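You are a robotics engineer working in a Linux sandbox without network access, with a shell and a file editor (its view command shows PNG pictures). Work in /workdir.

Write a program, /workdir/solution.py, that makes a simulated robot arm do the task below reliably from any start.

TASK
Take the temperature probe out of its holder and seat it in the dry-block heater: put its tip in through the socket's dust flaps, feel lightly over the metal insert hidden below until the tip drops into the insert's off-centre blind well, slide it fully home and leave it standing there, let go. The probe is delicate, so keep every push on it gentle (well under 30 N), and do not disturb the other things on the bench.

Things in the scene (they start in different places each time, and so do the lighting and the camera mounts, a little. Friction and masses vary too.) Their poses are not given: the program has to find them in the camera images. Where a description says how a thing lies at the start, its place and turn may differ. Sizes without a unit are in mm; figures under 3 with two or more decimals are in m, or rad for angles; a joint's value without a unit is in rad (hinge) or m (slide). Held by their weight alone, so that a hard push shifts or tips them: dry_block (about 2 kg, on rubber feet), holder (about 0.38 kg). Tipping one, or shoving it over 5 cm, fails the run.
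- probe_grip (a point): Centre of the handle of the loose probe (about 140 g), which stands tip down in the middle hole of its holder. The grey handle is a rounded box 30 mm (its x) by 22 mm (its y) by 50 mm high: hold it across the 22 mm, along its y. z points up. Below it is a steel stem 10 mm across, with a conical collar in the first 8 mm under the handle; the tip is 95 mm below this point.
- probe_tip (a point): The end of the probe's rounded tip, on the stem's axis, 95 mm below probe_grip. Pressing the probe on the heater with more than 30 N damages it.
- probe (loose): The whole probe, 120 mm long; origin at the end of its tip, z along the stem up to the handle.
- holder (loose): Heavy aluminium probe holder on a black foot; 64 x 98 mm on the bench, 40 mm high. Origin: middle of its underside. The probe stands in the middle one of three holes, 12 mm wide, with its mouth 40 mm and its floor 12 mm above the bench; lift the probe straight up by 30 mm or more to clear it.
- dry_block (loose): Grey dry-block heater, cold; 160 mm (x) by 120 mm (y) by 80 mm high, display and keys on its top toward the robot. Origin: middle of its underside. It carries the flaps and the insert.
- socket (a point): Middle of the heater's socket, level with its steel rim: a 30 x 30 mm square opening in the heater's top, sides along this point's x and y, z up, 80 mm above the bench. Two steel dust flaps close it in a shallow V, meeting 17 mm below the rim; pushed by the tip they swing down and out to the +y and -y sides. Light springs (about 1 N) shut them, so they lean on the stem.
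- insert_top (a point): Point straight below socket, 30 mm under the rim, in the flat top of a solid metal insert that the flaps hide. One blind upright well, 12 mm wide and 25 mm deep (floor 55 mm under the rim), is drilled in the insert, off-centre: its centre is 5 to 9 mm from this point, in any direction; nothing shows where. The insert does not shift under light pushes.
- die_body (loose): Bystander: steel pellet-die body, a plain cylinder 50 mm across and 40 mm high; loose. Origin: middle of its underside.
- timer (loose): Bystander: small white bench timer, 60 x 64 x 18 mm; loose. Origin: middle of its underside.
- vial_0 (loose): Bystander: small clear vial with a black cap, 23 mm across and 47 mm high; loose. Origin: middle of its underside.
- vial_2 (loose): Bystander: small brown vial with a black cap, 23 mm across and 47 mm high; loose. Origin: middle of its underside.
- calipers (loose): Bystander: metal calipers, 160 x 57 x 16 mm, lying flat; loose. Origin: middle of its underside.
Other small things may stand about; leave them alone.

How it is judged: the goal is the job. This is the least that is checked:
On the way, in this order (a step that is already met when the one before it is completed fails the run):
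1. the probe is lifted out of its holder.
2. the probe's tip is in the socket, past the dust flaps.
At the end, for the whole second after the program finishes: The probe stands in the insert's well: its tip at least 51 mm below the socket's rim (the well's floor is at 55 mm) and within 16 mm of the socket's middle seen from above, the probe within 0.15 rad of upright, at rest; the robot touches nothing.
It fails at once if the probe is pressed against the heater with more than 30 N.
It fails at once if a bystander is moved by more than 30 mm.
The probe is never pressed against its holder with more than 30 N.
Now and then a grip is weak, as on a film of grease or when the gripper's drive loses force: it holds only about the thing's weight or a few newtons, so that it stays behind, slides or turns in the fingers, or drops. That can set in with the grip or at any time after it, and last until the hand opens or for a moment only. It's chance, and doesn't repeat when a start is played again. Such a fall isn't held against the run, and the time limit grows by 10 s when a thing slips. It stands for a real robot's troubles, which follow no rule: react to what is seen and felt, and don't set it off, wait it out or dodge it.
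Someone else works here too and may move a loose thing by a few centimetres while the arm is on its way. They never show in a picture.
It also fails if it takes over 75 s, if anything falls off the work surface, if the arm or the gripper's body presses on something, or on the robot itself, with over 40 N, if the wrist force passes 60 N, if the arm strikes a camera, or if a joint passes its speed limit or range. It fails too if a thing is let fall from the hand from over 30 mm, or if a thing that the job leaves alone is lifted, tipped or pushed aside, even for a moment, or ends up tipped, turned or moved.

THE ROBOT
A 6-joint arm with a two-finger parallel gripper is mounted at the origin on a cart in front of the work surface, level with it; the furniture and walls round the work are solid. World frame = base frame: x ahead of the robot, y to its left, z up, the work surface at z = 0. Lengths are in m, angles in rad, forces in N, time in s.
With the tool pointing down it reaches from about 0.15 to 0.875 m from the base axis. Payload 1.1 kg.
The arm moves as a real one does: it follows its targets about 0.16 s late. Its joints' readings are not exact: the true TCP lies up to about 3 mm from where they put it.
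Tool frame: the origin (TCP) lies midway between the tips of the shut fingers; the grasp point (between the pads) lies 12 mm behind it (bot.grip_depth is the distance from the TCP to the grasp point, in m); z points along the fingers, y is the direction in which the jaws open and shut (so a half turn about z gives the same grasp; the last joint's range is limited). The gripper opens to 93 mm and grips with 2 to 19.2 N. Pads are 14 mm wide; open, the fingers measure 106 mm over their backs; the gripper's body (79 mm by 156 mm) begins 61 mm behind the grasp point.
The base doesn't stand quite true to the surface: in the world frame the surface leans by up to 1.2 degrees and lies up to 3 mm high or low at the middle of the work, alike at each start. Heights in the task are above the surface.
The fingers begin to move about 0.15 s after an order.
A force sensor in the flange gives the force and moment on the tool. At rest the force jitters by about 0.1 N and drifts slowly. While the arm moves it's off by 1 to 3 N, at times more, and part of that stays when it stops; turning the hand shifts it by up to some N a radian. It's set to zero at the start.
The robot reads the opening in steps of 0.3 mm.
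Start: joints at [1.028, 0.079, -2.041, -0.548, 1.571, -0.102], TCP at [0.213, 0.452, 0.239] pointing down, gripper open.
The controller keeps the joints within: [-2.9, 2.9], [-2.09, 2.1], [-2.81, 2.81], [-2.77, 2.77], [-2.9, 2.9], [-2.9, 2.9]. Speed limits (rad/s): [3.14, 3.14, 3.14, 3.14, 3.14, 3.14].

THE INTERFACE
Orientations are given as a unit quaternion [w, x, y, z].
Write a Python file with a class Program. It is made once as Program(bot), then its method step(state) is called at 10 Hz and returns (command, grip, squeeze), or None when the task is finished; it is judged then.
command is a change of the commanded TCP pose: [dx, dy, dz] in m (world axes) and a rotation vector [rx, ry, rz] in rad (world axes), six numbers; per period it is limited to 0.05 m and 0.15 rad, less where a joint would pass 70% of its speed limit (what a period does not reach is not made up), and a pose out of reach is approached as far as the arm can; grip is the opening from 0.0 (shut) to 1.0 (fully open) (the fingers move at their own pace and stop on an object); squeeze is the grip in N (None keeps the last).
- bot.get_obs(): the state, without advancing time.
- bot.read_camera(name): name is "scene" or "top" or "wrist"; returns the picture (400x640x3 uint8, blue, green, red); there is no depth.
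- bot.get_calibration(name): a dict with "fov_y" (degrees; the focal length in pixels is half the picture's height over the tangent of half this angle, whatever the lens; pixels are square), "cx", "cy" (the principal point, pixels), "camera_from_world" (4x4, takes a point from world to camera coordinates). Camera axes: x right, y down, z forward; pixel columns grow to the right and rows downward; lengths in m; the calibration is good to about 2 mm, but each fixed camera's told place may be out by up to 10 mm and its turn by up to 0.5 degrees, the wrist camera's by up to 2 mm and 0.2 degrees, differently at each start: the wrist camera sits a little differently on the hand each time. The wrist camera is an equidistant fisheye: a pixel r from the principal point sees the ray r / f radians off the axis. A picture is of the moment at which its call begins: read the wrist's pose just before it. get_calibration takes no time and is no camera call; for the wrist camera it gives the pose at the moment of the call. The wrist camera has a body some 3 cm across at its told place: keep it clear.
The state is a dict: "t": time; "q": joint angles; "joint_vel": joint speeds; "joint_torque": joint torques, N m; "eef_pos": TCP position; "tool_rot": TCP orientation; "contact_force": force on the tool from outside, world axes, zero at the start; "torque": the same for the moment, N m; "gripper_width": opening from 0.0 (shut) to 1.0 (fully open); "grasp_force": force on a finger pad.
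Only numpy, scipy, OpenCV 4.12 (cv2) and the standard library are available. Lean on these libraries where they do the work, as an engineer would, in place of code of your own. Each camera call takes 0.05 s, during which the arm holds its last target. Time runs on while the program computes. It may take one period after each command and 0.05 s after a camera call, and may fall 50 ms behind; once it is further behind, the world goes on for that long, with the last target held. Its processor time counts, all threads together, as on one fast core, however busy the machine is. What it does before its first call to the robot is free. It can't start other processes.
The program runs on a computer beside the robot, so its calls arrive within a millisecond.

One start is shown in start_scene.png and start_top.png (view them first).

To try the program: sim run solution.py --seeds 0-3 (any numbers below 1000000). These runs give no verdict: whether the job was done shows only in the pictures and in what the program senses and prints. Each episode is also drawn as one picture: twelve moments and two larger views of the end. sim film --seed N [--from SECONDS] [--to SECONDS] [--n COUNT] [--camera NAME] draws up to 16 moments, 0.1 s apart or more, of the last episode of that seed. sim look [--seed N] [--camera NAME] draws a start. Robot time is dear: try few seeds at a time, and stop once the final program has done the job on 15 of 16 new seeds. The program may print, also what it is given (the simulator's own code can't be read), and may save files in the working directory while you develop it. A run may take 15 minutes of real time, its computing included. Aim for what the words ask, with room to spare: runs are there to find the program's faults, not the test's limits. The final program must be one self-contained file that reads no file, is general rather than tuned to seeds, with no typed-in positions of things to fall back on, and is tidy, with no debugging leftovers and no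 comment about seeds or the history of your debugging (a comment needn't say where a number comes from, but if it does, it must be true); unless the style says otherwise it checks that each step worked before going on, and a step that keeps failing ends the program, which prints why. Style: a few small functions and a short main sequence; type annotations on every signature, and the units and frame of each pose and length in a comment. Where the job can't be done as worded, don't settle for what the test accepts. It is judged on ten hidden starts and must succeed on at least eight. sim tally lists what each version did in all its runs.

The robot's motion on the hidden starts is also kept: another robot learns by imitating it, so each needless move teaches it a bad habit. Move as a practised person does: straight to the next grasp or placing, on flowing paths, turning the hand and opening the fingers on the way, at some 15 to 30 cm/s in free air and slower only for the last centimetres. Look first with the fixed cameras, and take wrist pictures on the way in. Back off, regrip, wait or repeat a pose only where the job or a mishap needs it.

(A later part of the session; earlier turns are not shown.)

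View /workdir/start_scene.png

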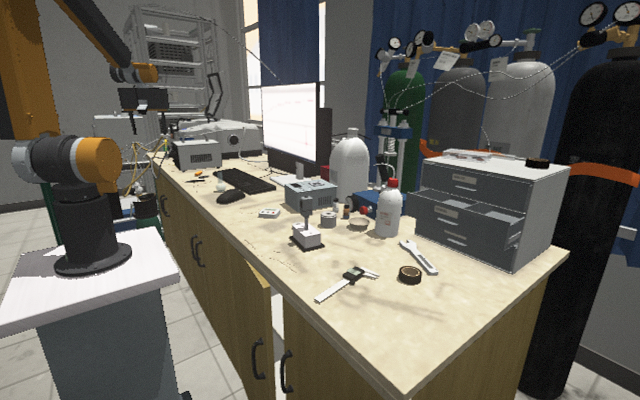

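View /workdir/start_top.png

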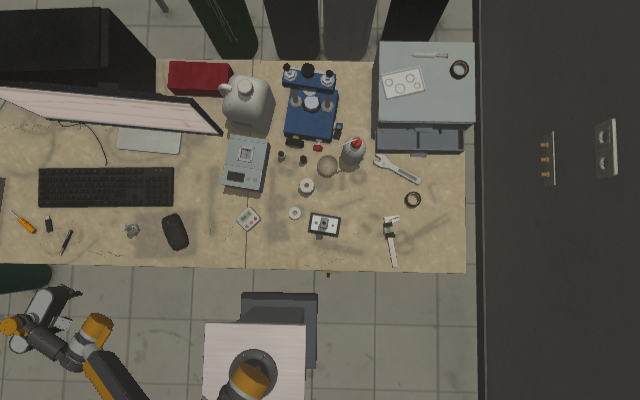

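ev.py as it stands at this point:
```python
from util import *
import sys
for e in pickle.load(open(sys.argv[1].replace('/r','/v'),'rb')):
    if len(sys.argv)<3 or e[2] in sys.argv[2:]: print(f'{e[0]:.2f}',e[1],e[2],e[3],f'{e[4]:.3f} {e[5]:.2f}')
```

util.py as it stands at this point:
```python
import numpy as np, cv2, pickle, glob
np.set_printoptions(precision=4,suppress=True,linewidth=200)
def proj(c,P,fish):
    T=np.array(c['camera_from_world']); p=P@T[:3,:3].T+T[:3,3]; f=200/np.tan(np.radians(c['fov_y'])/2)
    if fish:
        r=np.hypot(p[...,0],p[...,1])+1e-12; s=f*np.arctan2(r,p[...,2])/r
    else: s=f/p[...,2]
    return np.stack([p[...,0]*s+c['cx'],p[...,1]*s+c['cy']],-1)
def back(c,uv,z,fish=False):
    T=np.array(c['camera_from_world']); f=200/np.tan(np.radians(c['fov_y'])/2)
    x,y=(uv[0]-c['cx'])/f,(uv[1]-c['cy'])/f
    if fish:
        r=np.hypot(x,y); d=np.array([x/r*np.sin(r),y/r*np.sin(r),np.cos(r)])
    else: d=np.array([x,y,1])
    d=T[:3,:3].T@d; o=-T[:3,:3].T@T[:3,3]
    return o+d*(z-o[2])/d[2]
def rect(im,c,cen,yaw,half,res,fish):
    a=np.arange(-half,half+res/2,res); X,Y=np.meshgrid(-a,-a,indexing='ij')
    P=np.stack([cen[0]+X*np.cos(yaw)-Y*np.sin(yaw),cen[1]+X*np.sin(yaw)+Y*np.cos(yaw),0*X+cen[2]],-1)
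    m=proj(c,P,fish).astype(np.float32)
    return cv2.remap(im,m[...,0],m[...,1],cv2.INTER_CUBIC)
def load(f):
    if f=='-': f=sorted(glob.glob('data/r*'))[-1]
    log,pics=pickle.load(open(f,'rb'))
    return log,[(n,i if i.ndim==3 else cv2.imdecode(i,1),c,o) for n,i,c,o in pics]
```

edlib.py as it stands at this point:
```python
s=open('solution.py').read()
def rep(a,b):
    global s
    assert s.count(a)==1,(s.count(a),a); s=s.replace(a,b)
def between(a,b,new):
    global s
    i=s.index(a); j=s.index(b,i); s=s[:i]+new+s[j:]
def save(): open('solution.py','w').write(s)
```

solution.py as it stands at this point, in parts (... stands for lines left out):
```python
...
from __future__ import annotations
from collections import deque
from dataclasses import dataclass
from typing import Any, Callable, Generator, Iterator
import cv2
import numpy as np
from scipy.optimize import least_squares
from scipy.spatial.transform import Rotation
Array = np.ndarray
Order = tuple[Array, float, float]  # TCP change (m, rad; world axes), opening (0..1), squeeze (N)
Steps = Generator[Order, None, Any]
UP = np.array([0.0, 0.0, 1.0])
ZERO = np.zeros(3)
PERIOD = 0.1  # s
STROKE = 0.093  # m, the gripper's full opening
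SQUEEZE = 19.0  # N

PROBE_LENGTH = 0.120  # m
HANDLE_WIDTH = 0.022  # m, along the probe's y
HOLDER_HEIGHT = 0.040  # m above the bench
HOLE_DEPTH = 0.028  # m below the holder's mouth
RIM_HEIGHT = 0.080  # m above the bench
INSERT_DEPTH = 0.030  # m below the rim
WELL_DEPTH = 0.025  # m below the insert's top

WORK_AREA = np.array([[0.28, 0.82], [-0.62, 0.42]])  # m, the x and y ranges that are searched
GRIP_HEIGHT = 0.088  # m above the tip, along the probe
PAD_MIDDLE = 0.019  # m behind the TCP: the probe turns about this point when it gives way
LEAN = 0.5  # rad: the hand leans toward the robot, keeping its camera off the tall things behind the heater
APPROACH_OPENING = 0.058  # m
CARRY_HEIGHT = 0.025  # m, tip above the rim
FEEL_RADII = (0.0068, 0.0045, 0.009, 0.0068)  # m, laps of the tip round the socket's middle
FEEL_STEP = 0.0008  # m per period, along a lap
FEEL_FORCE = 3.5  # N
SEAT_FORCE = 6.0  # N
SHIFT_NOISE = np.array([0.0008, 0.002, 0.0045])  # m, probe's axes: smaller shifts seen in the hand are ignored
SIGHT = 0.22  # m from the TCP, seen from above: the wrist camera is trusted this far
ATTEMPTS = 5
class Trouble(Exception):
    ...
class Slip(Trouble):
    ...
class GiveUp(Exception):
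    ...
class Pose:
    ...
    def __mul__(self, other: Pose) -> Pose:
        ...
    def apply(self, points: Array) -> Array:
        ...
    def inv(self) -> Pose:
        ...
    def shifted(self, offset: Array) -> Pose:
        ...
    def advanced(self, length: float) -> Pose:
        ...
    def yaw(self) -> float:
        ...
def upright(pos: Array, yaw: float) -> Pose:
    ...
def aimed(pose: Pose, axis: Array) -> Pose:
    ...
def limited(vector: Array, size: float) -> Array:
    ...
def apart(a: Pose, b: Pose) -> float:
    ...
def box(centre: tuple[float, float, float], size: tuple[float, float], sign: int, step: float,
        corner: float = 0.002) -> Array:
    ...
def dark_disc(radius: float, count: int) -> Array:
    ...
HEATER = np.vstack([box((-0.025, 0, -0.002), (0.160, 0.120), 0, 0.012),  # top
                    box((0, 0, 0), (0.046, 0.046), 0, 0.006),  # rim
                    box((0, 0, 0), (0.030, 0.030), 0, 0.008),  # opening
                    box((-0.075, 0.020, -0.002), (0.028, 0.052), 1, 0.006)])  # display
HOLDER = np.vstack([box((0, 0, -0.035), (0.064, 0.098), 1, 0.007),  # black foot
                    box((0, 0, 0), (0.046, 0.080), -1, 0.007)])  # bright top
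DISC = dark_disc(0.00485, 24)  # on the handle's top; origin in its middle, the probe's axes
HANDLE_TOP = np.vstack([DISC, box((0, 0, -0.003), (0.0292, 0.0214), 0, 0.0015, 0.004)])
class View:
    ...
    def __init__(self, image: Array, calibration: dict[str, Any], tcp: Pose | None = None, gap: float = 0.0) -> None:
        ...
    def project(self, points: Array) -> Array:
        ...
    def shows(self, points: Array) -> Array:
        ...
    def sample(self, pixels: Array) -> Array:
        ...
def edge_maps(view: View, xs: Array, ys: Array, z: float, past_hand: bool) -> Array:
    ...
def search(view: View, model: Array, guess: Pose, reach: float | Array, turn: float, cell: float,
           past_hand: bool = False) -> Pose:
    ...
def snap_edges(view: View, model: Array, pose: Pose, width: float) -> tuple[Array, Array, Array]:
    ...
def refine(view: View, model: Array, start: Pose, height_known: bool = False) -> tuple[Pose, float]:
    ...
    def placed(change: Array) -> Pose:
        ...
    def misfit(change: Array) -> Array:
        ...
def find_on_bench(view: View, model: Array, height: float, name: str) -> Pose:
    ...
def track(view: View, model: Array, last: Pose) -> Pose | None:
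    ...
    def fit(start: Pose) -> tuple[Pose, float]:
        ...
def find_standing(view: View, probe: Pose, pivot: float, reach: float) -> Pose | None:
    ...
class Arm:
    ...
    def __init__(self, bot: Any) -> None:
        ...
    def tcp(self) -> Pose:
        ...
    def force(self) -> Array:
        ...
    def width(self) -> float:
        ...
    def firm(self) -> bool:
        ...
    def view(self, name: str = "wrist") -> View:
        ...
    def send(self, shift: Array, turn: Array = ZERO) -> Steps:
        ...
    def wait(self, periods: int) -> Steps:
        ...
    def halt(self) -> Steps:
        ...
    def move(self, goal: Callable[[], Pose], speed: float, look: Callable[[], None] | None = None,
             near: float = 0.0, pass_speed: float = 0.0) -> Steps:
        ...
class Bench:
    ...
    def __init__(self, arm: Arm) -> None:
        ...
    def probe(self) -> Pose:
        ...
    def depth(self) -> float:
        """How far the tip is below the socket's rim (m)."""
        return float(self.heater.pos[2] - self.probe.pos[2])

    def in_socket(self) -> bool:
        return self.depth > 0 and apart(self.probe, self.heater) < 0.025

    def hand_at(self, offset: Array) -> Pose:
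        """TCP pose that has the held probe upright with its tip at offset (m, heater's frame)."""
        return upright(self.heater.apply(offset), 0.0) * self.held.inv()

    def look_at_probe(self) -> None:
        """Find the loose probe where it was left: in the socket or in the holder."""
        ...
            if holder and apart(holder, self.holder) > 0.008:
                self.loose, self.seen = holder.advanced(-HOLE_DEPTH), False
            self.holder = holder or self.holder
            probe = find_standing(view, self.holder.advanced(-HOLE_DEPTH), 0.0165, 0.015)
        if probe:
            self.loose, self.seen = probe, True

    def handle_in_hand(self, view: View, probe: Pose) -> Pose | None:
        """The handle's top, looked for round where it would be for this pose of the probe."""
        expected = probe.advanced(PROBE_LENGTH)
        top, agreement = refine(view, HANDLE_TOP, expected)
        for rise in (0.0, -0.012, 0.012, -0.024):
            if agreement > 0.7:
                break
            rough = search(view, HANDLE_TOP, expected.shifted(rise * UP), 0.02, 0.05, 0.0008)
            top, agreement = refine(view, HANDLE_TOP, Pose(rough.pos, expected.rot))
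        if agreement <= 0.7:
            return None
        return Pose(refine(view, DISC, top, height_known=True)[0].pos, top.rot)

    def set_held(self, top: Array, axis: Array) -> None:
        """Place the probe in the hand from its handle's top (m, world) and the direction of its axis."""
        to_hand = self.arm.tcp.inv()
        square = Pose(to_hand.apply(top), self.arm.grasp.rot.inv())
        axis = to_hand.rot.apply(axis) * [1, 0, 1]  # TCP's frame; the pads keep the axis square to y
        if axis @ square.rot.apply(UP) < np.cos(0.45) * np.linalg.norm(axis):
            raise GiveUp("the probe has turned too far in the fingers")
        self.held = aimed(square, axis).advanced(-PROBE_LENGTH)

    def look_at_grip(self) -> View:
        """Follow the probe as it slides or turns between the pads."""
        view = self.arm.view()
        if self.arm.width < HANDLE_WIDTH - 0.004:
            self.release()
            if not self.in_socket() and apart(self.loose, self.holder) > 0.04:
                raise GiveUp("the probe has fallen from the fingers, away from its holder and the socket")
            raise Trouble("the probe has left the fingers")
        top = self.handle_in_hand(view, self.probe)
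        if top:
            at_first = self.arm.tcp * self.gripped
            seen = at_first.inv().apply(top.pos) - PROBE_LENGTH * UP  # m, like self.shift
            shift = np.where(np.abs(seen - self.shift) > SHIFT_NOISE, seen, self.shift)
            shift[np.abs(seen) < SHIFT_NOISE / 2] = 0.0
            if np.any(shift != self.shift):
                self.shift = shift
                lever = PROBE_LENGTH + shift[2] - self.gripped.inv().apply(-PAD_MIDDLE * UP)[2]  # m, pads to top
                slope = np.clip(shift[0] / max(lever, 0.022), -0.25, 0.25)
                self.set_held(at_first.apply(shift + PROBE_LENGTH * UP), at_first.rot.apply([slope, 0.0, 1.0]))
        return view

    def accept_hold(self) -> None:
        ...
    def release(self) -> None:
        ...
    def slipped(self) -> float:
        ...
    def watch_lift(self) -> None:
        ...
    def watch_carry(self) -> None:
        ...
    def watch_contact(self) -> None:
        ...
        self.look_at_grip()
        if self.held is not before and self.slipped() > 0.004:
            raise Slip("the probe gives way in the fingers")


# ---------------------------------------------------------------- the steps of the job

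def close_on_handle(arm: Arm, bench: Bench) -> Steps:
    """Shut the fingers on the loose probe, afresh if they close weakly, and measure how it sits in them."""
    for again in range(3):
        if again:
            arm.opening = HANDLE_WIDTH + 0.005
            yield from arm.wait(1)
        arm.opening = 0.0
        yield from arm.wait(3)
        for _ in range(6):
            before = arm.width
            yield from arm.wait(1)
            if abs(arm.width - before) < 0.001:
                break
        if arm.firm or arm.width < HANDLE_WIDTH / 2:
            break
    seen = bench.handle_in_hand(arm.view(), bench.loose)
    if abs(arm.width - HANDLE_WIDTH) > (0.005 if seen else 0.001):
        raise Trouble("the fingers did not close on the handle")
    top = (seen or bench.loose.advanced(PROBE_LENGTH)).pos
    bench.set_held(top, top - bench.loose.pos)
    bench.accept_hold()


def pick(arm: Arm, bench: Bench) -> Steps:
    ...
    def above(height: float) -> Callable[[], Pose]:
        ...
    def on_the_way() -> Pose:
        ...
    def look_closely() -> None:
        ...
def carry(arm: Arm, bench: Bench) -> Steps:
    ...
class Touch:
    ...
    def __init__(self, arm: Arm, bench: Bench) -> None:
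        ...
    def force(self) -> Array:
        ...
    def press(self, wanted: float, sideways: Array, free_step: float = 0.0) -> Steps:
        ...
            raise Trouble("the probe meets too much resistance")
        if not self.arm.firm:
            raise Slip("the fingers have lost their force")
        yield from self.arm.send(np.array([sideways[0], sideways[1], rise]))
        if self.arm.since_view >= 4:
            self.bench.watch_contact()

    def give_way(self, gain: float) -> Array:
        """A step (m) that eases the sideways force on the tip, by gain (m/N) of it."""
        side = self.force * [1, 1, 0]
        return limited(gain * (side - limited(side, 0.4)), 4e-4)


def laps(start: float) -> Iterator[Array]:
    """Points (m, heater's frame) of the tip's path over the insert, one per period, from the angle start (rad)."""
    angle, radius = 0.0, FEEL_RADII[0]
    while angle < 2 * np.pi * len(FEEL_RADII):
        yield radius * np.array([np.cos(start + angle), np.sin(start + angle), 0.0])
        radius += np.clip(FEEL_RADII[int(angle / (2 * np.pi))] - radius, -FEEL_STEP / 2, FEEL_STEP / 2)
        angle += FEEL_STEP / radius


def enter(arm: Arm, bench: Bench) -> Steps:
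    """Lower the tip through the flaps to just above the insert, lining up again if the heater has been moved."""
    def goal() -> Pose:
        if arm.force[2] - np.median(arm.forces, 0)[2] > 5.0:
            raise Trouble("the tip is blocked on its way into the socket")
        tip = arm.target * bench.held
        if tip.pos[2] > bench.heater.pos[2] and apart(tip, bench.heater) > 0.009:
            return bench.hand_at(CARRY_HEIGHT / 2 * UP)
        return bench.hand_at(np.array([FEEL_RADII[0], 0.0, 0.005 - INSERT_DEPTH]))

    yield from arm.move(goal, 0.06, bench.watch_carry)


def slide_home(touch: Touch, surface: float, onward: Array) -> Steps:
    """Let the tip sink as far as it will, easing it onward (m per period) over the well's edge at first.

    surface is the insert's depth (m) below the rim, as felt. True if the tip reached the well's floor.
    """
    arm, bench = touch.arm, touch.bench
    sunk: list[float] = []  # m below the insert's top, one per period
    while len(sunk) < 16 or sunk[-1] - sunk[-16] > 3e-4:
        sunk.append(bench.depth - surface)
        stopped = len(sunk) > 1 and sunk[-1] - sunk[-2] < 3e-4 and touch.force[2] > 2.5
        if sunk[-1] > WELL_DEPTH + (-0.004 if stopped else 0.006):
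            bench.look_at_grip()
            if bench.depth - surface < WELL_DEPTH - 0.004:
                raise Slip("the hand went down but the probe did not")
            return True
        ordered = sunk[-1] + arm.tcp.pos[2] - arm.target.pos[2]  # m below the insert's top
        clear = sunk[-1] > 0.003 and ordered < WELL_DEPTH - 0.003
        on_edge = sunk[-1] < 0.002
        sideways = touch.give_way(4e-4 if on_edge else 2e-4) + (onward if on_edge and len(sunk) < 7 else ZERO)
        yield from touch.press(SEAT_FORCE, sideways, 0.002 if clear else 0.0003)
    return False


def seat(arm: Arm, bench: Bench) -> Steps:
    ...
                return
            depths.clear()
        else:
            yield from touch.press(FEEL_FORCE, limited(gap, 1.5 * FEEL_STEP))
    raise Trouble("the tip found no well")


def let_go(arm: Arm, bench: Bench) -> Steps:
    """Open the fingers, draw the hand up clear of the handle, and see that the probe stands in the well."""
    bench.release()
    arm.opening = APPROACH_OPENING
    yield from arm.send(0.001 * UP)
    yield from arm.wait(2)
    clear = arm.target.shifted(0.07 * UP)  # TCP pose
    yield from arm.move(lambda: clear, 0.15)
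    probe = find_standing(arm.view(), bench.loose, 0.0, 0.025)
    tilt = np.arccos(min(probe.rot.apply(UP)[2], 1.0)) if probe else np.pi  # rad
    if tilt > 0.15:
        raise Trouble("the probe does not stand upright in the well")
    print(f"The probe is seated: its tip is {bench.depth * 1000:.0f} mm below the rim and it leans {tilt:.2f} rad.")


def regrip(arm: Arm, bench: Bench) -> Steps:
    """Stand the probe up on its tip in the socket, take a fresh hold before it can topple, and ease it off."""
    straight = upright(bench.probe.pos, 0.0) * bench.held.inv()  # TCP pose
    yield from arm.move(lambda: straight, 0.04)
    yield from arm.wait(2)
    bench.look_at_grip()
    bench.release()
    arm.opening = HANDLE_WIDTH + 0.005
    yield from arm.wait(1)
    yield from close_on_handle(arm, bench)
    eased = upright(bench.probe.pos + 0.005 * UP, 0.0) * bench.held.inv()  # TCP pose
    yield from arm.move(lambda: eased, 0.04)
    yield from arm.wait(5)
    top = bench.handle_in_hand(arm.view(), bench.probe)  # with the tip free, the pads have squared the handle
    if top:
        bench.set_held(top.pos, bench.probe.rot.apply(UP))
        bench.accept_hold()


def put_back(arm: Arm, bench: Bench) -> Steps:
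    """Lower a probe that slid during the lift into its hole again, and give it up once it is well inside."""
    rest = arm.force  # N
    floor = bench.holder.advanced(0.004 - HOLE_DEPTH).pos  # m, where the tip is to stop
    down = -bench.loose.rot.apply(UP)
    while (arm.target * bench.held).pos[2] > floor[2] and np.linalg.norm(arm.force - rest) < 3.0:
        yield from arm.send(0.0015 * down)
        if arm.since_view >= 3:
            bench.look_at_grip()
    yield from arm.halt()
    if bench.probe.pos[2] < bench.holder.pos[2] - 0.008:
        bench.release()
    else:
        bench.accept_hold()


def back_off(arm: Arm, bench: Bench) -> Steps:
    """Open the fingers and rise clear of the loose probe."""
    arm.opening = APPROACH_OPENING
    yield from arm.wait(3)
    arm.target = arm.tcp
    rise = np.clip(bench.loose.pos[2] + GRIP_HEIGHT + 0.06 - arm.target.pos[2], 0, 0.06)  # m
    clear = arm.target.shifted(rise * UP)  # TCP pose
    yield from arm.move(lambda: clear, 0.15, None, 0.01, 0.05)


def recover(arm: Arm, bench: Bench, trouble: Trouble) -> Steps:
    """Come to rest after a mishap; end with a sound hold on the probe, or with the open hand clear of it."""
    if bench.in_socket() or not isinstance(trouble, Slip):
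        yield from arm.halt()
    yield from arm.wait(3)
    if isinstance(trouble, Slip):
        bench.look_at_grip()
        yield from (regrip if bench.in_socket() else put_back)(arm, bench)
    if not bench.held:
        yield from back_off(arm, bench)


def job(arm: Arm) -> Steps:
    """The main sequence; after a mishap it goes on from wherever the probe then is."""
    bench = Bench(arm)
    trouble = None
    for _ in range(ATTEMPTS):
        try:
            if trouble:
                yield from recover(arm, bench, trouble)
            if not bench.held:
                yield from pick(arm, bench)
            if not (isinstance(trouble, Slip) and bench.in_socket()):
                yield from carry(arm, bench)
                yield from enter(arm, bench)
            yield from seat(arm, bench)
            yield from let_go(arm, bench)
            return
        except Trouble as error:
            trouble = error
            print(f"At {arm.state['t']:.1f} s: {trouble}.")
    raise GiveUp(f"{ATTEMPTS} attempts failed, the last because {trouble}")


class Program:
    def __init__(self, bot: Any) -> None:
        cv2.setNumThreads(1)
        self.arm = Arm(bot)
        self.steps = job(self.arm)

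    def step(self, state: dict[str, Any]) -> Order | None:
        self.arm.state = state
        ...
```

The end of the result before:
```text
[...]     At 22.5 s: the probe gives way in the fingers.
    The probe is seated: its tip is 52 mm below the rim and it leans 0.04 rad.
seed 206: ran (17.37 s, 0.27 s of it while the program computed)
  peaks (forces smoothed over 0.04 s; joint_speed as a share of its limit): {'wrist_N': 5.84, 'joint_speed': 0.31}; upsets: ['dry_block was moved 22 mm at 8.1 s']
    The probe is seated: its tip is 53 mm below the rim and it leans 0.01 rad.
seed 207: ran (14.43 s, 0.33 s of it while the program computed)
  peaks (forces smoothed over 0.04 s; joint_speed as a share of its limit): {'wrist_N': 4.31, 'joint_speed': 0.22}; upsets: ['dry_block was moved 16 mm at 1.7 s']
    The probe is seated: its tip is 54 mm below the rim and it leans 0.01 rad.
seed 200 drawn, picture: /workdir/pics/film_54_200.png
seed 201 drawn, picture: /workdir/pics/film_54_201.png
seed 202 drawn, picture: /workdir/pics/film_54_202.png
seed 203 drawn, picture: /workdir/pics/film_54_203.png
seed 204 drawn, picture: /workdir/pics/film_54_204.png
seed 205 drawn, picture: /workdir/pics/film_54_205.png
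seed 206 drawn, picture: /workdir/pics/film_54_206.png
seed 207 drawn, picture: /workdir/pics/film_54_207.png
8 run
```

```bash
cd /workdir; sim film --seed 203 --from 7 --to 22 --n 16 --camera wrist;  sim film --seed 205 --from 8 --to 30 --n 16 --camera wrist; ls -t pics | head -2
```

```text
picture: /workdir/pics/part_0_203.png
picture: /workdir/pics/part_1_205.png
part_1_205.png
part_0_203.png
```

View /workdir/pics/part_0_203.png

View /workdir/pics/part_1_205.png

View /workdir/pics/film_54_203.png

```bash
cd /workdir; cat solution.py rec.py > dev.py; sim run dev.py --seeds 203; sim run dev.py --seeds 205
```

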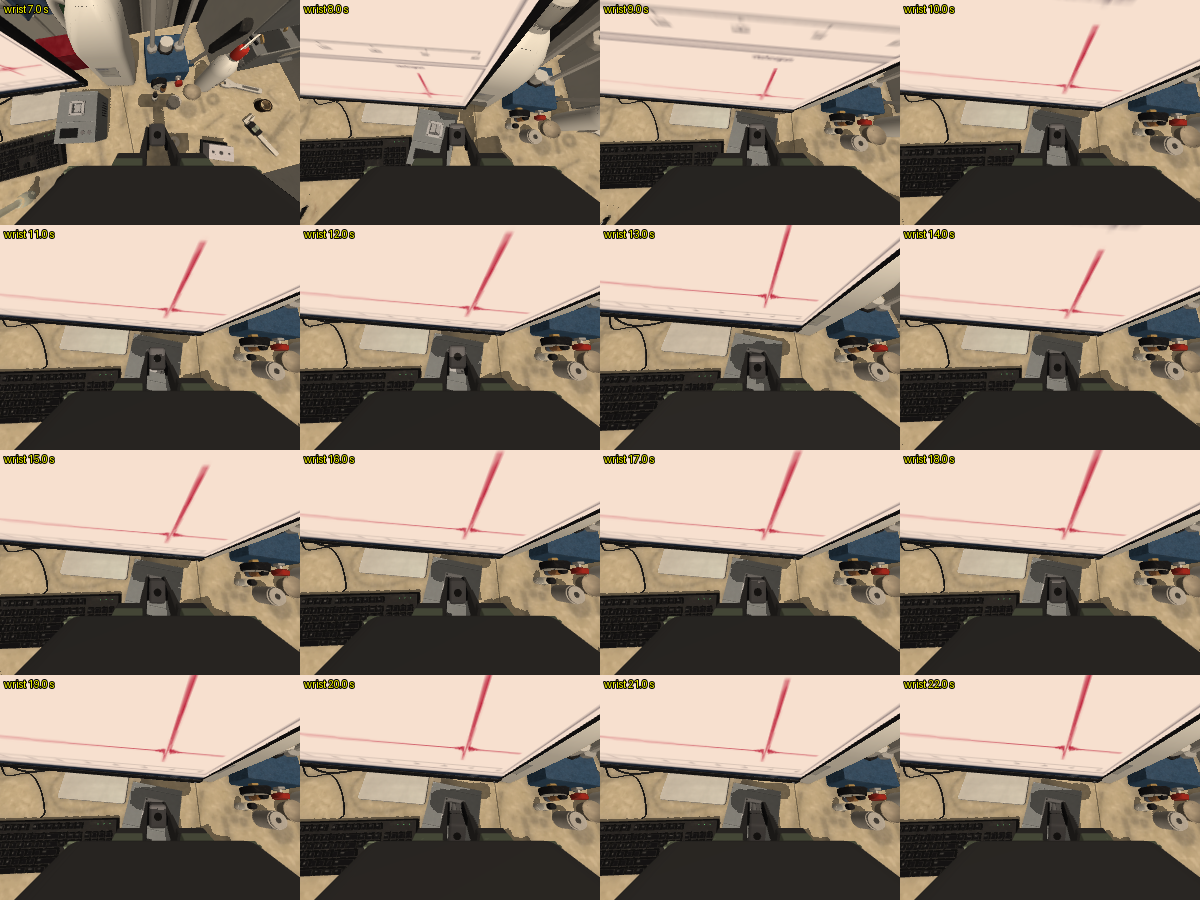

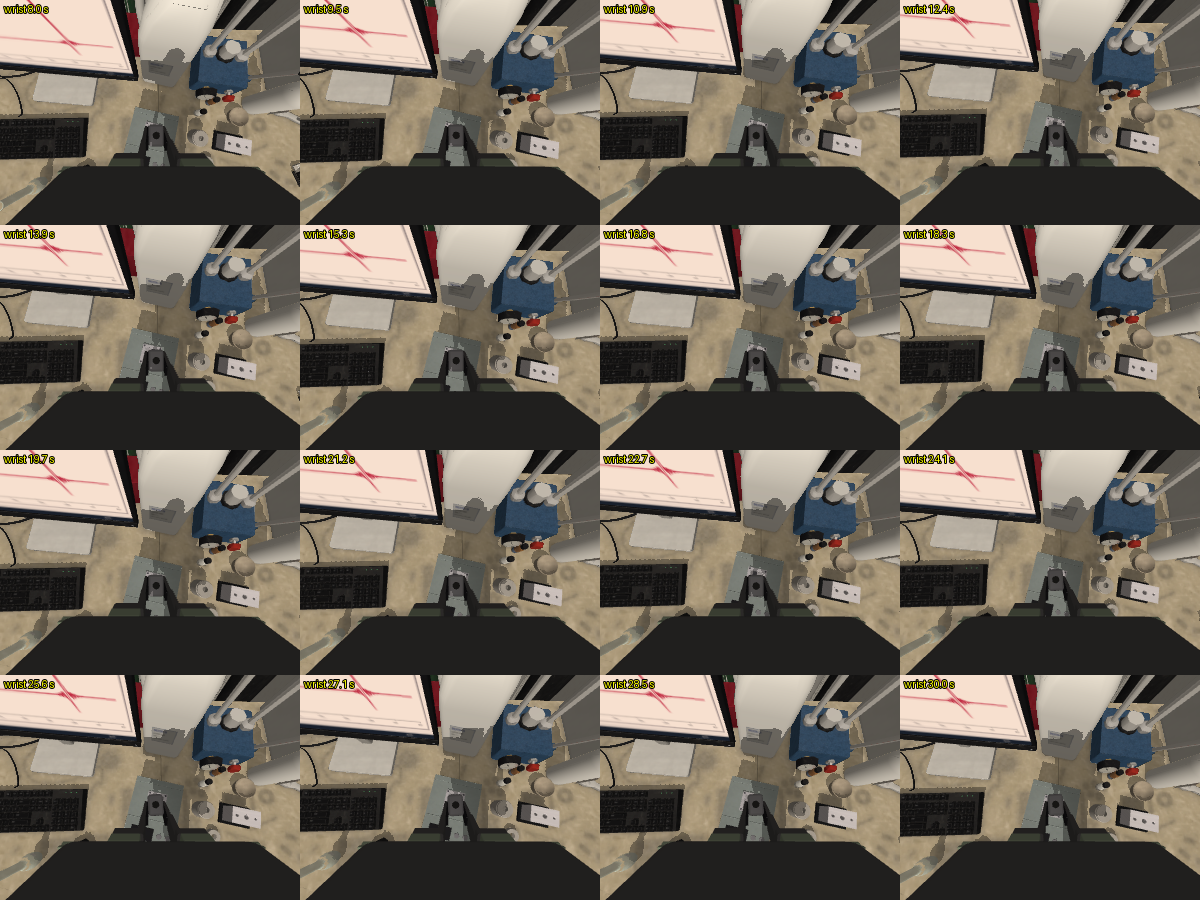

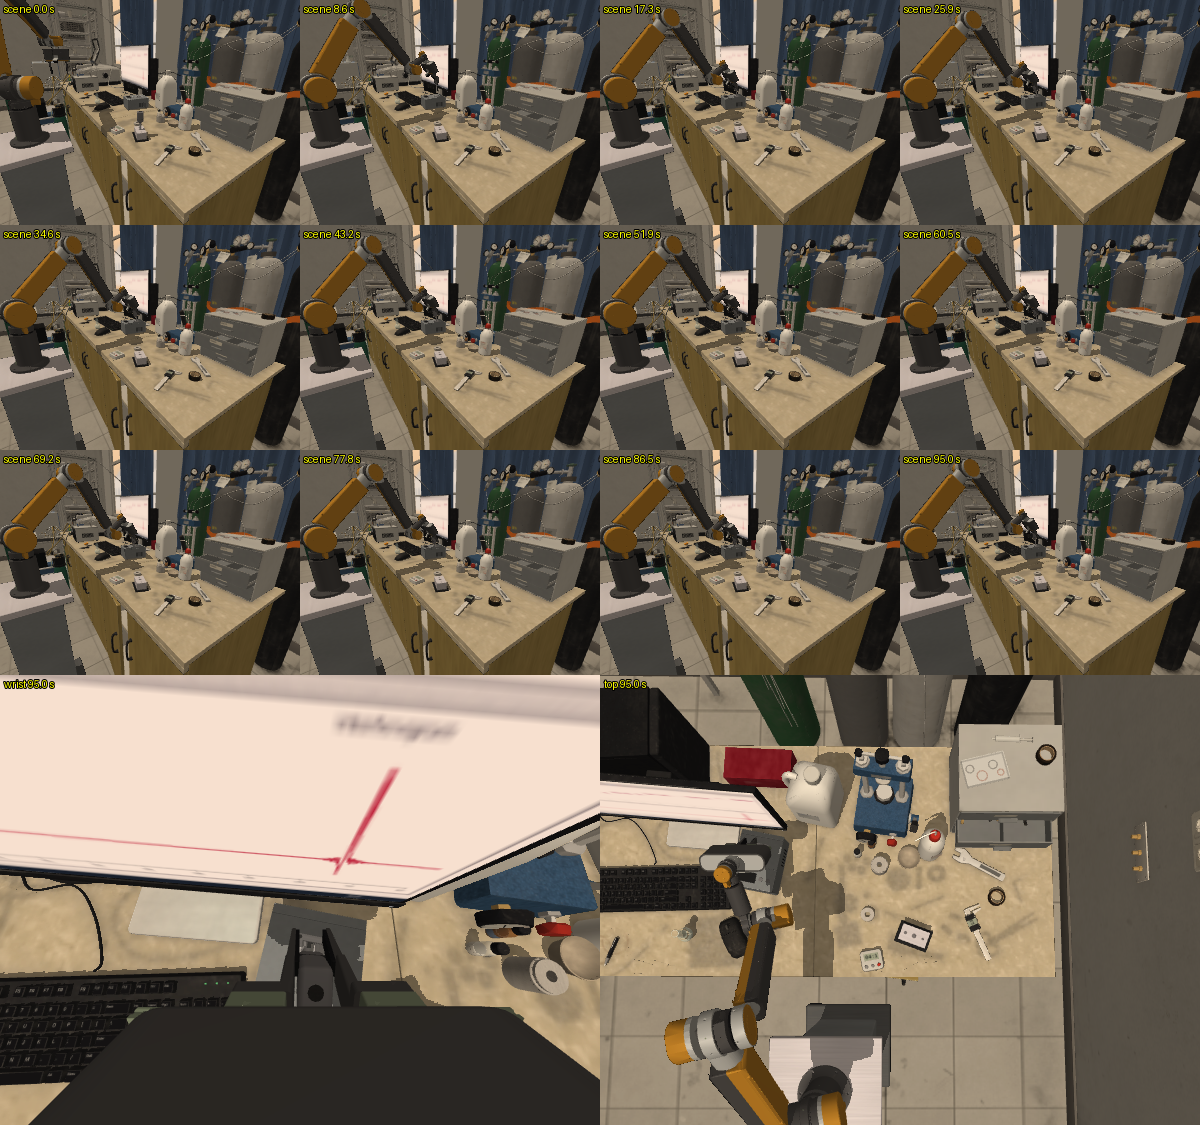

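```text
seed 203: ran (15.63 s, 0.28 s of it while the program computed)
  peaks (forces smoothed over 0.04 s; joint_speed as a share of its limit): {'wrist_N': 5.25, 'joint_speed': 0.25}; upsets: ['dry_block was moved 23 mm at 7.8 s']
  printed:
    data/r1799216271.595.pkl
      pick 0.0-4.9 None tip [-161.7 -461.3  -72.8] slip 0.0
      carry 4.9-8.3 None tip [ 10.1 -17.5  25.5] slip 0.0
      slide_home 11.3-13.3 True tip [  1.8   7.6 -52.5] slip 0.0
      seat 9.4-13.3 None tip [  1.8   7.6 -52.5] slip 0.0
    The probe is seated: its tip is 53 mm below the rim and it leans 0.11 rad.
    heater [0.6685 0.1878 0.0755] holder [ 0.4397 -0.247   0.0345]
seed 203 drawn, picture: /workdir/pics/film_55_203.png
1 run
seed 205: ran (14.19 s, 0.34 s of it while the program computed)
  peaks (forces smoothed over 0.04 s; joint_speed as a share of its limit): {'wrist_N': 5.14, 'joint_speed': 0.21}; upsets: ['dry_block was moved 21 mm at 2.2 s']
  printed:
    data/r1799216315.174.pkl
      pick 0.0-5.0 None tip [  14.7 -258.4  -69.8] slip 0.0
      carry 5.0-7.1 None tip [  3.7 -25.2  26.8] slip 0.0
      slide_home 10.7-11.9 True tip [  8.9  -1.1 -53. ] slip 0.0
      seat 8.1-11.9 None tip [  8.9  -1.1 -53. ] slip 0.0
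    The probe is seated: its tip is 53 mm below the rim and it leans 0.00 rad.
    heater [0.6021 0.067  0.0789] holder [ 0.5647 -0.1915  0.0377]
seed 205 drawn, picture: /workdir/pics/film_56_205.png
1 run
```

```bash
cd /workdir; for f in data/r1799216271.595.pkl data/r1799216315.174.pkl; do python3 ev.py $f HANDLE_TOP | awk '$1>4.7{printf "%s:%s ",$1,$NF}'; echo; done; python3 -c "
from util import *
c=[]
for f in ['data/r1799216271.595.pkl','data/r1799216315.174.pkl']:
    log,pics=load(f)
    c.append(np.hstack([cv2.resize(min(pics,key=lambda p:abs(p[3]['t']-t))[1][215:335,290:410],None,fx=3,fy=3,interpolation=cv2.INTER_CUBIC) for t in (5,7.5,9,10.5,11.5)]))
cv2.imwrite('v.png',np.vstack(c))"
```

View /workdir/v.png

```text
4.93:0.95 5.28:0.96 5.63:0.97 5.98:0.89 6.33:0.97 6.68:0.97 7.03:0.96 7.38:0.97 7.73:0.97 8.08:0.88 8.43:0.88 8.78:0.89 9.13:0.89 9.58:0.82 10.03:0.88 10.48:0.85 10.93:0.89 11.38:0.86 11.83:0.85 12.28:0.84 12.73:0.86 13.18:0.89 13.33:0.88 14.28:0.80 14.28:0.80 
4.99:0.99 5.34:0.97 5.69:0.97 6.04:0.99 6.39:1.00 6.74:0.97 7.09:0.97 7.44:0.99 7.79:0.97 8.14:0.97 8.59:0.97 9.04:0.99 9.49:0.97 9.94:0.99 10.39:0.96 10.84:0.97 11.29:0.96 11.74:0.92 11.89:0.91 12.84:0.89 12.84:0.91
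```

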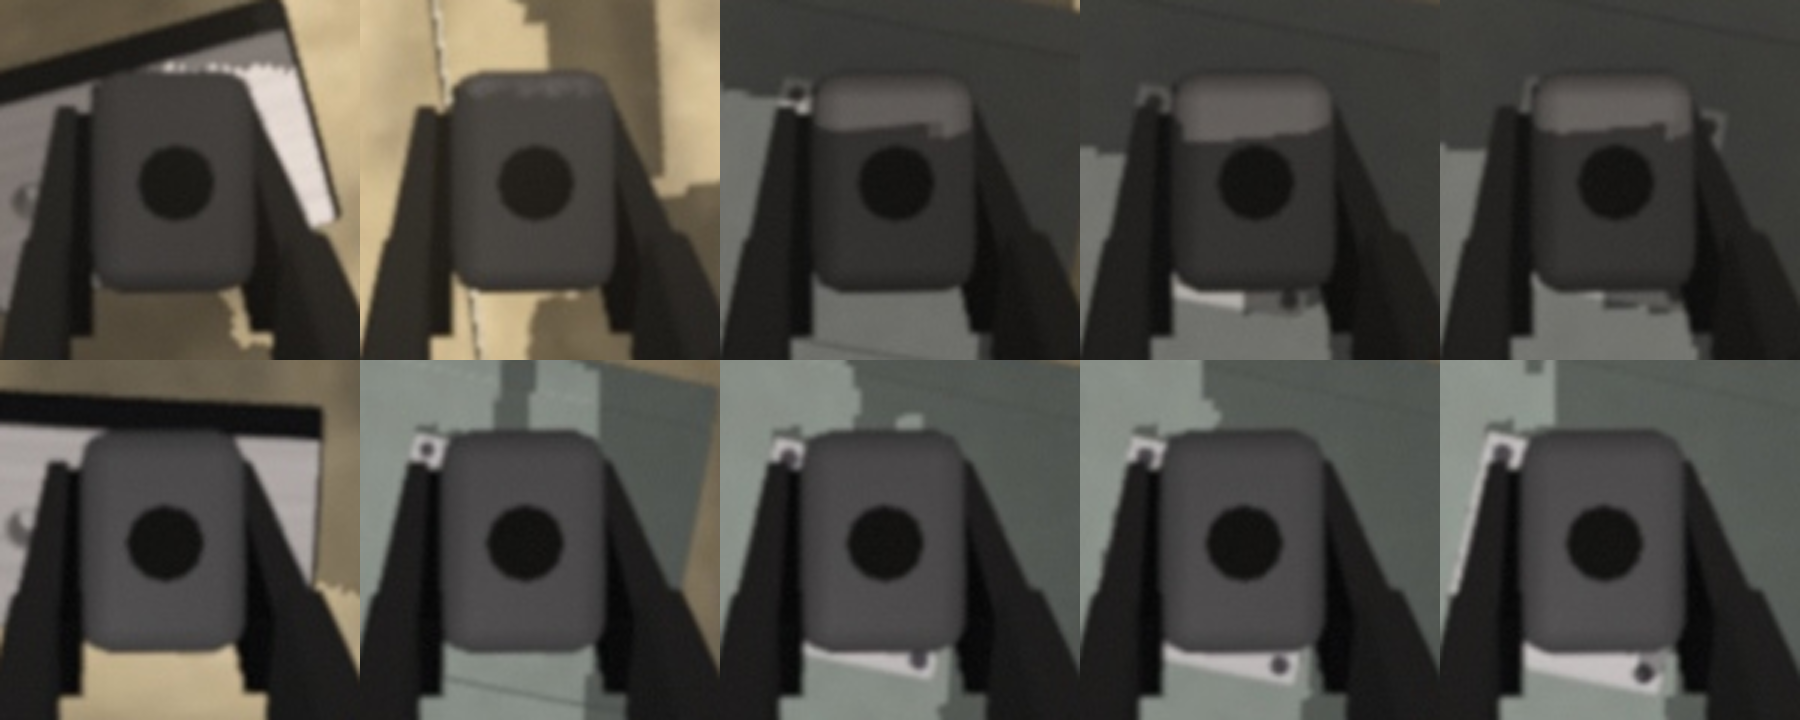

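```bash
cd /workdir; cp solution.py v1.py; python3 - <<'E'
from edlib import *
rep("FEEL_RADII = (0.0068, 0.0045, 0.009, 0.0068)  # m, laps of the tip round the socket's middle","FEEL_RADII = (0.0068, 0.0045, 0.0083)  # m, laps of the tip round the socket's middle")
rep("INSERT_DEPTH = ","STEM_PLAY = 0.010  # m the stem can move from the socket's middle before it meets a wall\nFLAP_DEPTH = 0.017  # m below the rim\nINSERT_DEPTH = ")
rep("CARRY_HEIGHT = 0.025  # m, tip above the rim","CARRY_HEIGHT = 0.025  # m, tip above the rim\nHOVER_DEPTH = 0.025  # m, tip below the rim: past the flaps, short of the insert")
rep("return self.depth > 0 and apart","return self.depth > FLAP_DEPTH and apart")
between("    def handle_in_hand","    def set_held",'''    def handle_in_hand(self, view: View, probe: Pose) -> Array | None:
        """The middle of the handle's top (m), looked for round where it would be for this pose of the probe."""
        expected = probe.advanced(PROBE_LENGTH)
        fits = [refine(view, HANDLE_TOP, expected)]
        for rise in (0.0, -0.012, 0.012, -0.024):
            if fits[-1][1] > 0.7:
                break
            rough = search(view, HANDLE_TOP, expected.shifted(rise * UP), 0.03, 0.05, 0.001)
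            fits.append(refine(view, HANDLE_TOP, aimed(Pose(rough.pos, expected.rot), rough.pos - probe.pos)))
        top, agreement = max(fits, key=lambda fit: fit[1])
        if agreement < 0.6:  # the outline gives no trustworthy height, so only the disc is looked for
            top = search(view, DISC, expected, 0.03, 0.0, 0.0007)
        disc, disc_agreement = refine(view, DISC, top, height_known=True)
        return disc.pos if disc_agreement > 0.7 else None

''')
rep("        if top:\n            at_first","        if top is not None:\n            at_first")
rep("at_first.inv().apply(top.pos) - PROBE","at_first.inv().apply(top) - PROBE")
between("    for again in range(3):","def pick",'''    for again in range(3):
        if again:
            yield from loosen(arm)
        arm.opening = 0.0
        yield from arm.wait(3)
        for _ in range(6):
            before = arm.width
            yield from arm.wait(1)
            if abs(arm.width - before) < 0.001:
                break
        if arm.firm or arm.width < HANDLE_WIDTH / 2:
            break
    top = bench.handle_in_hand(arm.view(), bench.loose)
    if abs(arm.width - HANDLE_WIDTH) > (0.001 if top is None else 0.005):
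        raise Trouble("the fingers did not close on the handle")
    top = bench.loose.advanced(PROBE_LENGTH).pos if top is None else top
    bench.set_held(top, top - bench.loose.pos)
    bench.accept_hold()


''')
rep("def close_on_handle",'''def loosen(arm: Arm) -> Steps:
    """Take the pads off the handle, too briefly for the probe to topple."""
    arm.opening = HANDLE_WIDTH + 0.012
    yield from arm.wait(1)


def close_on_handle''')
between("def laps(","def enter",'''def laps(start: float) -> Iterator[Array]:
    """Points (m, heater's frame) of the tip's path over the insert, one per period, from the angle start (rad)."""
    angle, radius, lap = 0.0, FEEL_RADII[0], 2.3 * np.pi  # rad, m, rad: each lap overlaps its own start
    while angle < lap * len(FEEL_RADII):
        yield radius * np.array([np.cos(start + angle), np.sin(start + angle), 0.0])
        radius += np.clip(FEEL_RADII[int(angle / lap)] - radius, -FEEL_STEP / 2, FEEL_STEP / 2)
        angle += FEEL_STEP / radius


def nudges(touch: Touch, along: Array) -> Iterator[Array]:
    """Steps (m) that work the tip off the well's edge: by along (m), then across, first the way the edge pushes."""
    length = np.linalg.norm(along)
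    step = along / length * 0.0005
    yield from [step] * round(length / 0.0005)
    across = np.cross(UP, step)
    across *= np.copysign(1.0, across @ touch.force)
    yield from [across] * 7 + [-across] * 14


''')
rep("0.005 - INSERT_DEPTH]))","-HOVER_DEPTH]))")
between("def slide_home","def let_go",'''def slide_home(touch: Touch, surface: float, edge_steps: Iterator[Array]) -> Steps:
    """Let the tip sink as far as it will, helped by edge_steps (m) while it hangs on the well's edge.

    surface is the insert's depth (m) below the rim, as felt. True if the tip reached the well's floor.
    """
    arm, bench = touch.arm, touch.bench
    deepest, idle, last = bench.depth, 0, bench.depth  # m below the rim, periods without progress, m below the rim
    while idle < 10:
        sunk = bench.depth - surface  # m below the insert's top
        stopped = touch.force[2] > 2.5 and bench.depth - last < 3e-4
        if sunk > WELL_DEPTH + (-0.004 if stopped else 0.006):
            break
        nudge = next(edge_steps, ZERO) if sunk < 0.002 else ZERO
        idle, last = 0 if nudge is not ZERO else idle + 1, bench.depth
        if last > deepest + 3e-4:
            deepest, idle = last, 0
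        ordered = sunk + arm.tcp.pos[2] - arm.target.pos[2]  # m below the insert's top
        clear = sunk > 0.003 and ordered < WELL_DEPTH - 0.003
        yield from touch.press(SEAT_FORCE, touch.give_way() + nudge, 0.002 if clear else 0.0003)
    bench.watch_contact()
    return bench.depth > INSERT_DEPTH + WELL_DEPTH - 0.006


def seat(arm: Arm, bench: Bench) -> Steps:
    """Touch down on the insert, feel round it until the tip dips, and slide it home."""
    touch = Touch(arm, bench)
    while touch.force[2] < 2.0:
        if bench.in_well():
            if (yield from slide_home(touch, INSERT_DEPTH, iter(()))):
                return
            raise Trouble("the probe sticks short of the well's floor")
        yield from touch.press(FEEL_FORCE, ZERO, 0.0004)
    x, y, _ = bench.heater.inv().apply(bench.probe.pos)  # m, heater's frame
    landing = bench.probe.pos  # m
    depths: deque[float] = deque(maxlen=12)  # m below the rim, in the latest periods
    misses = 0
    for count, point in enumerate(laps(np.arctan2(y, x))):
        depths.append(bench.depth)
        tip = (arm.target * bench.held).pos  # m, as ordered
        ahead = (bench.heater.apply(point) - tip) * [1, 1, 0]  # m
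        if len(depths) > 3 and depths[-1] > min(depths) + 0.0005:  # the tip dips
            edge_steps = nudges(touch, ahead * 0.0015 / np.linalg.norm(ahead))
        elif 3 < count < 14 and depths[-1] < max(depths) - 0.0005:  # it climbs: it landed on the well's edge
            edge_steps = nudges(touch, (landing - tip) * [1, 1, 0])
        elif len(depths) > 3 and np.linalg.norm(touch.force[:2]) > 5.0:  # it is caught
            edge_steps = iter(())
        else:
            yield from touch.press(FEEL_FORCE, limited(ahead, 1.5 * FEEL_STEP))
            continue
        if (yield from slide_home(touch, min(depths), edge_steps)):
            return
        depths.clear()
        misses += 1
        if misses == 3:
            break
    raise Trouble("the tip found no well")


''')
between("    def give_way","def laps",'''    def give_way(self) -> Array:
        """A step (m) that eases the sideways force on the tip."""
        side = self.force * [1, 1, 0]
        return limited(2e-4 * (side - limited(side, 0.4)), 4e-4)


''')
rep("    def hand_at(",'''    def in_well(self) -> bool:
        return self.in_socket() and self.depth > INSERT_DEPTH + 0.006

    def hand_at(''')
between("def regrip","def put_back",'''def regrip(arm: Arm, bench: Bench) -> Steps:
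    """Stand the probe up on its tip in the socket and take a fresh hold."""
    straight = upright(bench.probe.pos, 0.0) * bench.held.inv()  # TCP pose
    yield from arm.move(lambda: straight, 0.04)
    yield from arm.wait(2)
    bench.look_at_grip()
    bench.release()
    yield from loosen(arm)
    yield from close_on_handle(arm, bench)


def hover(arm: Arm, bench: Bench, x: float) -> Steps:
    """Rest with the probe upright in the socket, its tip off the insert at x (m, heater's frame)."""
    raised = upright([*bench.probe.pos[:2], bench.heater.pos[2] - HOVER_DEPTH], 0.0) * bench.held.inv()  # TCP pose
    yield from arm.move(lambda: raised, 0.04, None, 0.001, 0.02)
    yield from arm.move(lambda: bench.hand_at(np.array([x, 0.0, -HOVER_DEPTH])), 0.02)
    yield from arm.wait(4)


def find_stem(arm: Arm, bench: Bench) -> Steps:
    """Learn how the probe leans in the hand by touching the socket's near wall with its stem."""
    yield from hover(arm, bench, -0.002)
    inward = bench.heater.rot.apply([1.0, 0.0, 0.0])
    rest = np.median(list(arm.forces)[-3:], 0)  # N
    for _ in range(40):
        if (arm.force - rest) @ inward > 2.0:
            break
        yield from arm.send(-0.0006 * inward)
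        if arm.since_view >= 4:
            bench.watch_contact()
    else:
        raise Slip("the stem meets no firm wall")
    top = bench.handle_in_hand(arm.view(), bench.probe)  # m
    if top is None:
        raise Trouble("the handle is not to be seen in the fingers")
    at_rim = bench.probe.advanced(bench.depth).pos  # m, the stem as believed
    at_rim = at_rim - (STEM_PLAY + inward @ (at_rim - bench.heater.pos)) * inward
    bench.set_held(top, top - at_rim)
    bench.accept_hold()
    yield from hover(arm, bench, -FEEL_RADII[0])


''')
between("def recover","class Program",'''def recover(arm: Arm, bench: Bench, trouble: Trouble) -> Steps:
    """Come to rest after a mishap; end with a sound hold on the probe, or with the open hand clear of it."""
    if bench.in_socket() or not isinstance(trouble, Slip):
        yield from arm.halt()
    yield from arm.wait(3)
    if isinstance(trouble, Slip):
        bench.look_at_grip()
        yield from (regrip if bench.in_socket() else put_back)(arm, bench)
    if not bench.held:
        yield from back_off(arm, bench)
    elif bench.in_socket() and not bench.in_well():
        yield from find_stem(arm, bench)


def job(arm: Arm) -> Steps:
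    """The main sequence; after a mishap it goes on from wherever the probe then is."""
    bench = Bench(arm)
    trouble = None
    for _ in range(ATTEMPTS):
        try:
            if trouble:
                yield from recover(arm, bench, trouble)
            if not bench.held:
                yield from pick(arm, bench)
            if not bench.in_socket():
                yield from carry(arm, bench)
                yield from enter(arm, bench)
            yield from seat(arm, bench)
            yield from let_go(arm, bench)
            return
        except Trouble as error:
            trouble = error
            print(f"At {arm.state['t']:.1f} s: {trouble}.")
    raise GiveUp(f"{ATTEMPTS} attempts failed, the last because {trouble}")


''')
save()
s=open('rec.py').read().replace("'regrip', ","'regrip', 'find_stem', ");open('rec.py','w').write(s)
E
cat > trial.py <<'E'

def job(arm):
    global FEEL_RADII
    bench = Bench(arm)
    yield from pick(arm, bench); yield from carry(arm, bench); yield from enter(arm, bench)
    yield from seat(arm, bench)
    w = bench.heater.inv().apply(bench.probe.pos); r, a = np.hypot(*w[:2]), np.arctan2(w[1], w[0]); good = bench.held
    def up():
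        t = arm.target.shifted((bench.depth - HOVER_DEPTH) * UP); yield from arm.move(lambda: t, .05)
    for dr, back in TRIALS:
        R = min(r + dr, .0088); FEEL_RADII = (R,); b = a - back / R
        print('trial dr', round((R - r) * 1e3, 1), 'back', back)
        yield from up()
        yield from arm.move(lambda: bench.hand_at(np.array([R * np.cos(b), R * np.sin(b), -HOVER_DEPTH])), .03); yield from arm.wait(5)
        try: yield from seat(arm, bench)
        except Trouble as e: print(e); yield from arm.halt()
    FEEL_RADII = (.0068,)
    for err in ERRS:
        yield from up()
        top = bench.probe.advanced(.12).pos; true = bench.held
        bench.set_held(top, top - bench.probe.pos - [err, 0, 0]); bench.accept_hold()
        yield from find_stem(arm, bench)
        print('wall: put in', err, 'left', (true.inv().apply(bench.held.pos) * 1e3).round(1))
        bench.held = true; bench.accept_hold()
E
(cat solution.py rec.py; echo "TRIALS=[(-.0034,.008),(.0034,.008),(-.0024,0),(0,-.0032),(.0025,-.002),(-.0036,.007)]; ERRS=[0,.006,-.008]"; cat trial.py) > f4.py; sim run f4.py --seeds 205; sim run f4.py --seeds 20
```

```text
seed 205: ran (61.78 s, 0.38 s of it while the program computed)
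  peaks (forces smoothed over 0.04 s; joint_speed as a share of its limit): {'wrist_N': 7.12, 'joint_speed': 0.26}; upsets: ['dry_block was moved 21 mm at 2.2 s']
  printed:
    data/r1799216499.154.pkl
      pick 0.0-5.0 None tip [  14.7 -258.4  -69.7] slip 0.0
      carry 5.0-7.1 None tip [  3.7 -25.1  26.8] slip 0.0
      slide_home 10.9-12.0 True tip [  8.9  -1.1 -53. ] slip 0.0
      seat 8.3-12.0 None tip [  8.9  -1.1 -53. ] slip 0.0
    trial dr -3.4 back 0.008
      slide_home 15.1-17.9 True tip [  8.3  -2.  -52.9] slip 0.0
      seat 13.5-17.9 None tip [  8.3  -2.  -52.9] slip 0.0
    trial dr -0.2 back 0.008
      slide_home 20.7-22.9 True tip [  8.3  -2.6 -52.8] slip 0.0
      seat 19.3-22.9 None tip [  8.3  -2.6 -52.8] slip 0.0
    trial dr -2.4 back 0
      slide_home 26.8-27.9 True tip [  8.6  -1.5 -52.9] slip 0.0
      seat 24.2-27.9 None tip [  8.6  -1.5 -52.9] slip 0.0
    trial dr -0.2 back -0.0032
      slide_home 31.4-36.9 True tip [  8.4  -1.  -52.8] slip 0.0
      seat 29.3-36.9 None tip [  8.4  -1.  -52.8] slip 0.0
    trial dr -0.2 back -0.002
      slide_home 39.9-42.6 True tip [  7.9  -1.9 -52.7] slip 0.0
      seat 38.2-42.6 None tip [  7.9  -1.9 -52.7] slip 0.0
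    trial dr -3.6 back 0.007
      slide_home 45.4-47.9 True tip [  7.4  -2.  -52.8] slip 0.0
      seat 44.0-47.9 None tip [  7.4  -2.  -52.8] slip 0.0
      find_stem 48.5-52.3 None tip [ -6.8   0.6 -23.9] slip 0.0
    wall: put in 0 left [ 1.7  0.1 -0.6]
      find_stem 52.4-54.8 None tip [ -7.4   0.4 -24.9] slip 0.0
    wall: put in 0.006 left [ 2.2  0.1 -0.1]
      find_stem 54.9-60.5 None tip [ -6.9   0.4 -24.2] slip 0.0
    wall: put in -0.008 left [ 2.1 -0.  -1.2]
    heater [0.6021 0.0669 0.079 ] holder [ 0.5647 -0.1915  0.0378]
seed 205 drawn, picture: /workdir/pics/film_57_205.png
1 run
seed 20: stopped at 14.24 s: the program stopped with an error, or used up its computing time (14.24 s, 0.34 s of it while the program computed)
  peaks (forces smoothed over 0.04 s; joint_speed as a share of its limit): {'wrist_N': 4.07, 'joint_speed': 0.42}; upsets: ['dry_block was moved 26 mm at 1.6 s']
  printed:
    Traceback (most recent call last):
      File "/workdir/f4.py", line 867, in step
        try: r = super().step(st)
                 ~~~~~~~~~~~~^^^^
      File "/workdir/f4.py", line 828, in step
        return next(self.steps, None)
      File "/workdir/f4.py", line 880, in job
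        yield from seat(arm, bench)
      File "/workdir/f4.py", line 851, in g
        t0 = _now(); r = yield from f(*a, **k); b = _BB[-1]
                         ^^^^^^^^^^^^^^^^^^^^^
      File "/workdir/f4.py", line 691, in seat
        if (yield from slide_home(touch, min(depths), edge_steps)):
            ^^^^^^^^^^^^^^^^^^^^^^^^^^^^^^^^^^^^^^^^^^^^^^^^^^^^^
      File "/workdir/f4.py", line 851, in g
        t0 = _now(); r = yield from f(*a, **k); b = _BB[-1]
                         ^^^^^^^^^^^^^^^^^^^^^
      File "/workdir/f4.py", line 660, in slide_home
        yield from touch.press(SEAT_FORCE, touch.give_way() + nudge, 0.002 if clear else 0.0003)
      File "/workdir/f4.py", line 602, in press
        self.bench.watch_contact()
        ~~~~~~~~~~~~~~~~~~~~~~~~^^
      File "/workdir/f4.py", line 510, in watch_contact
        raise Slip("the probe gives way in the fingers")
    program.Slip: the probe gives way in the fingers
    data/r1799216629.498.pkl
      pick 0.0-5.3 None tip [  83.7 -364.8  -69.8] slip 0.0
      carry 5.3-7.9 None tip [  4.7 -16.9  27.5] slip 0.0
    heater [0.4602 0.0702 0.0784] holder [ 0.5505 -0.2924  0.0389]
seed 20 drawn, picture: /workdir/pics/film_58_20.png
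1 run
```

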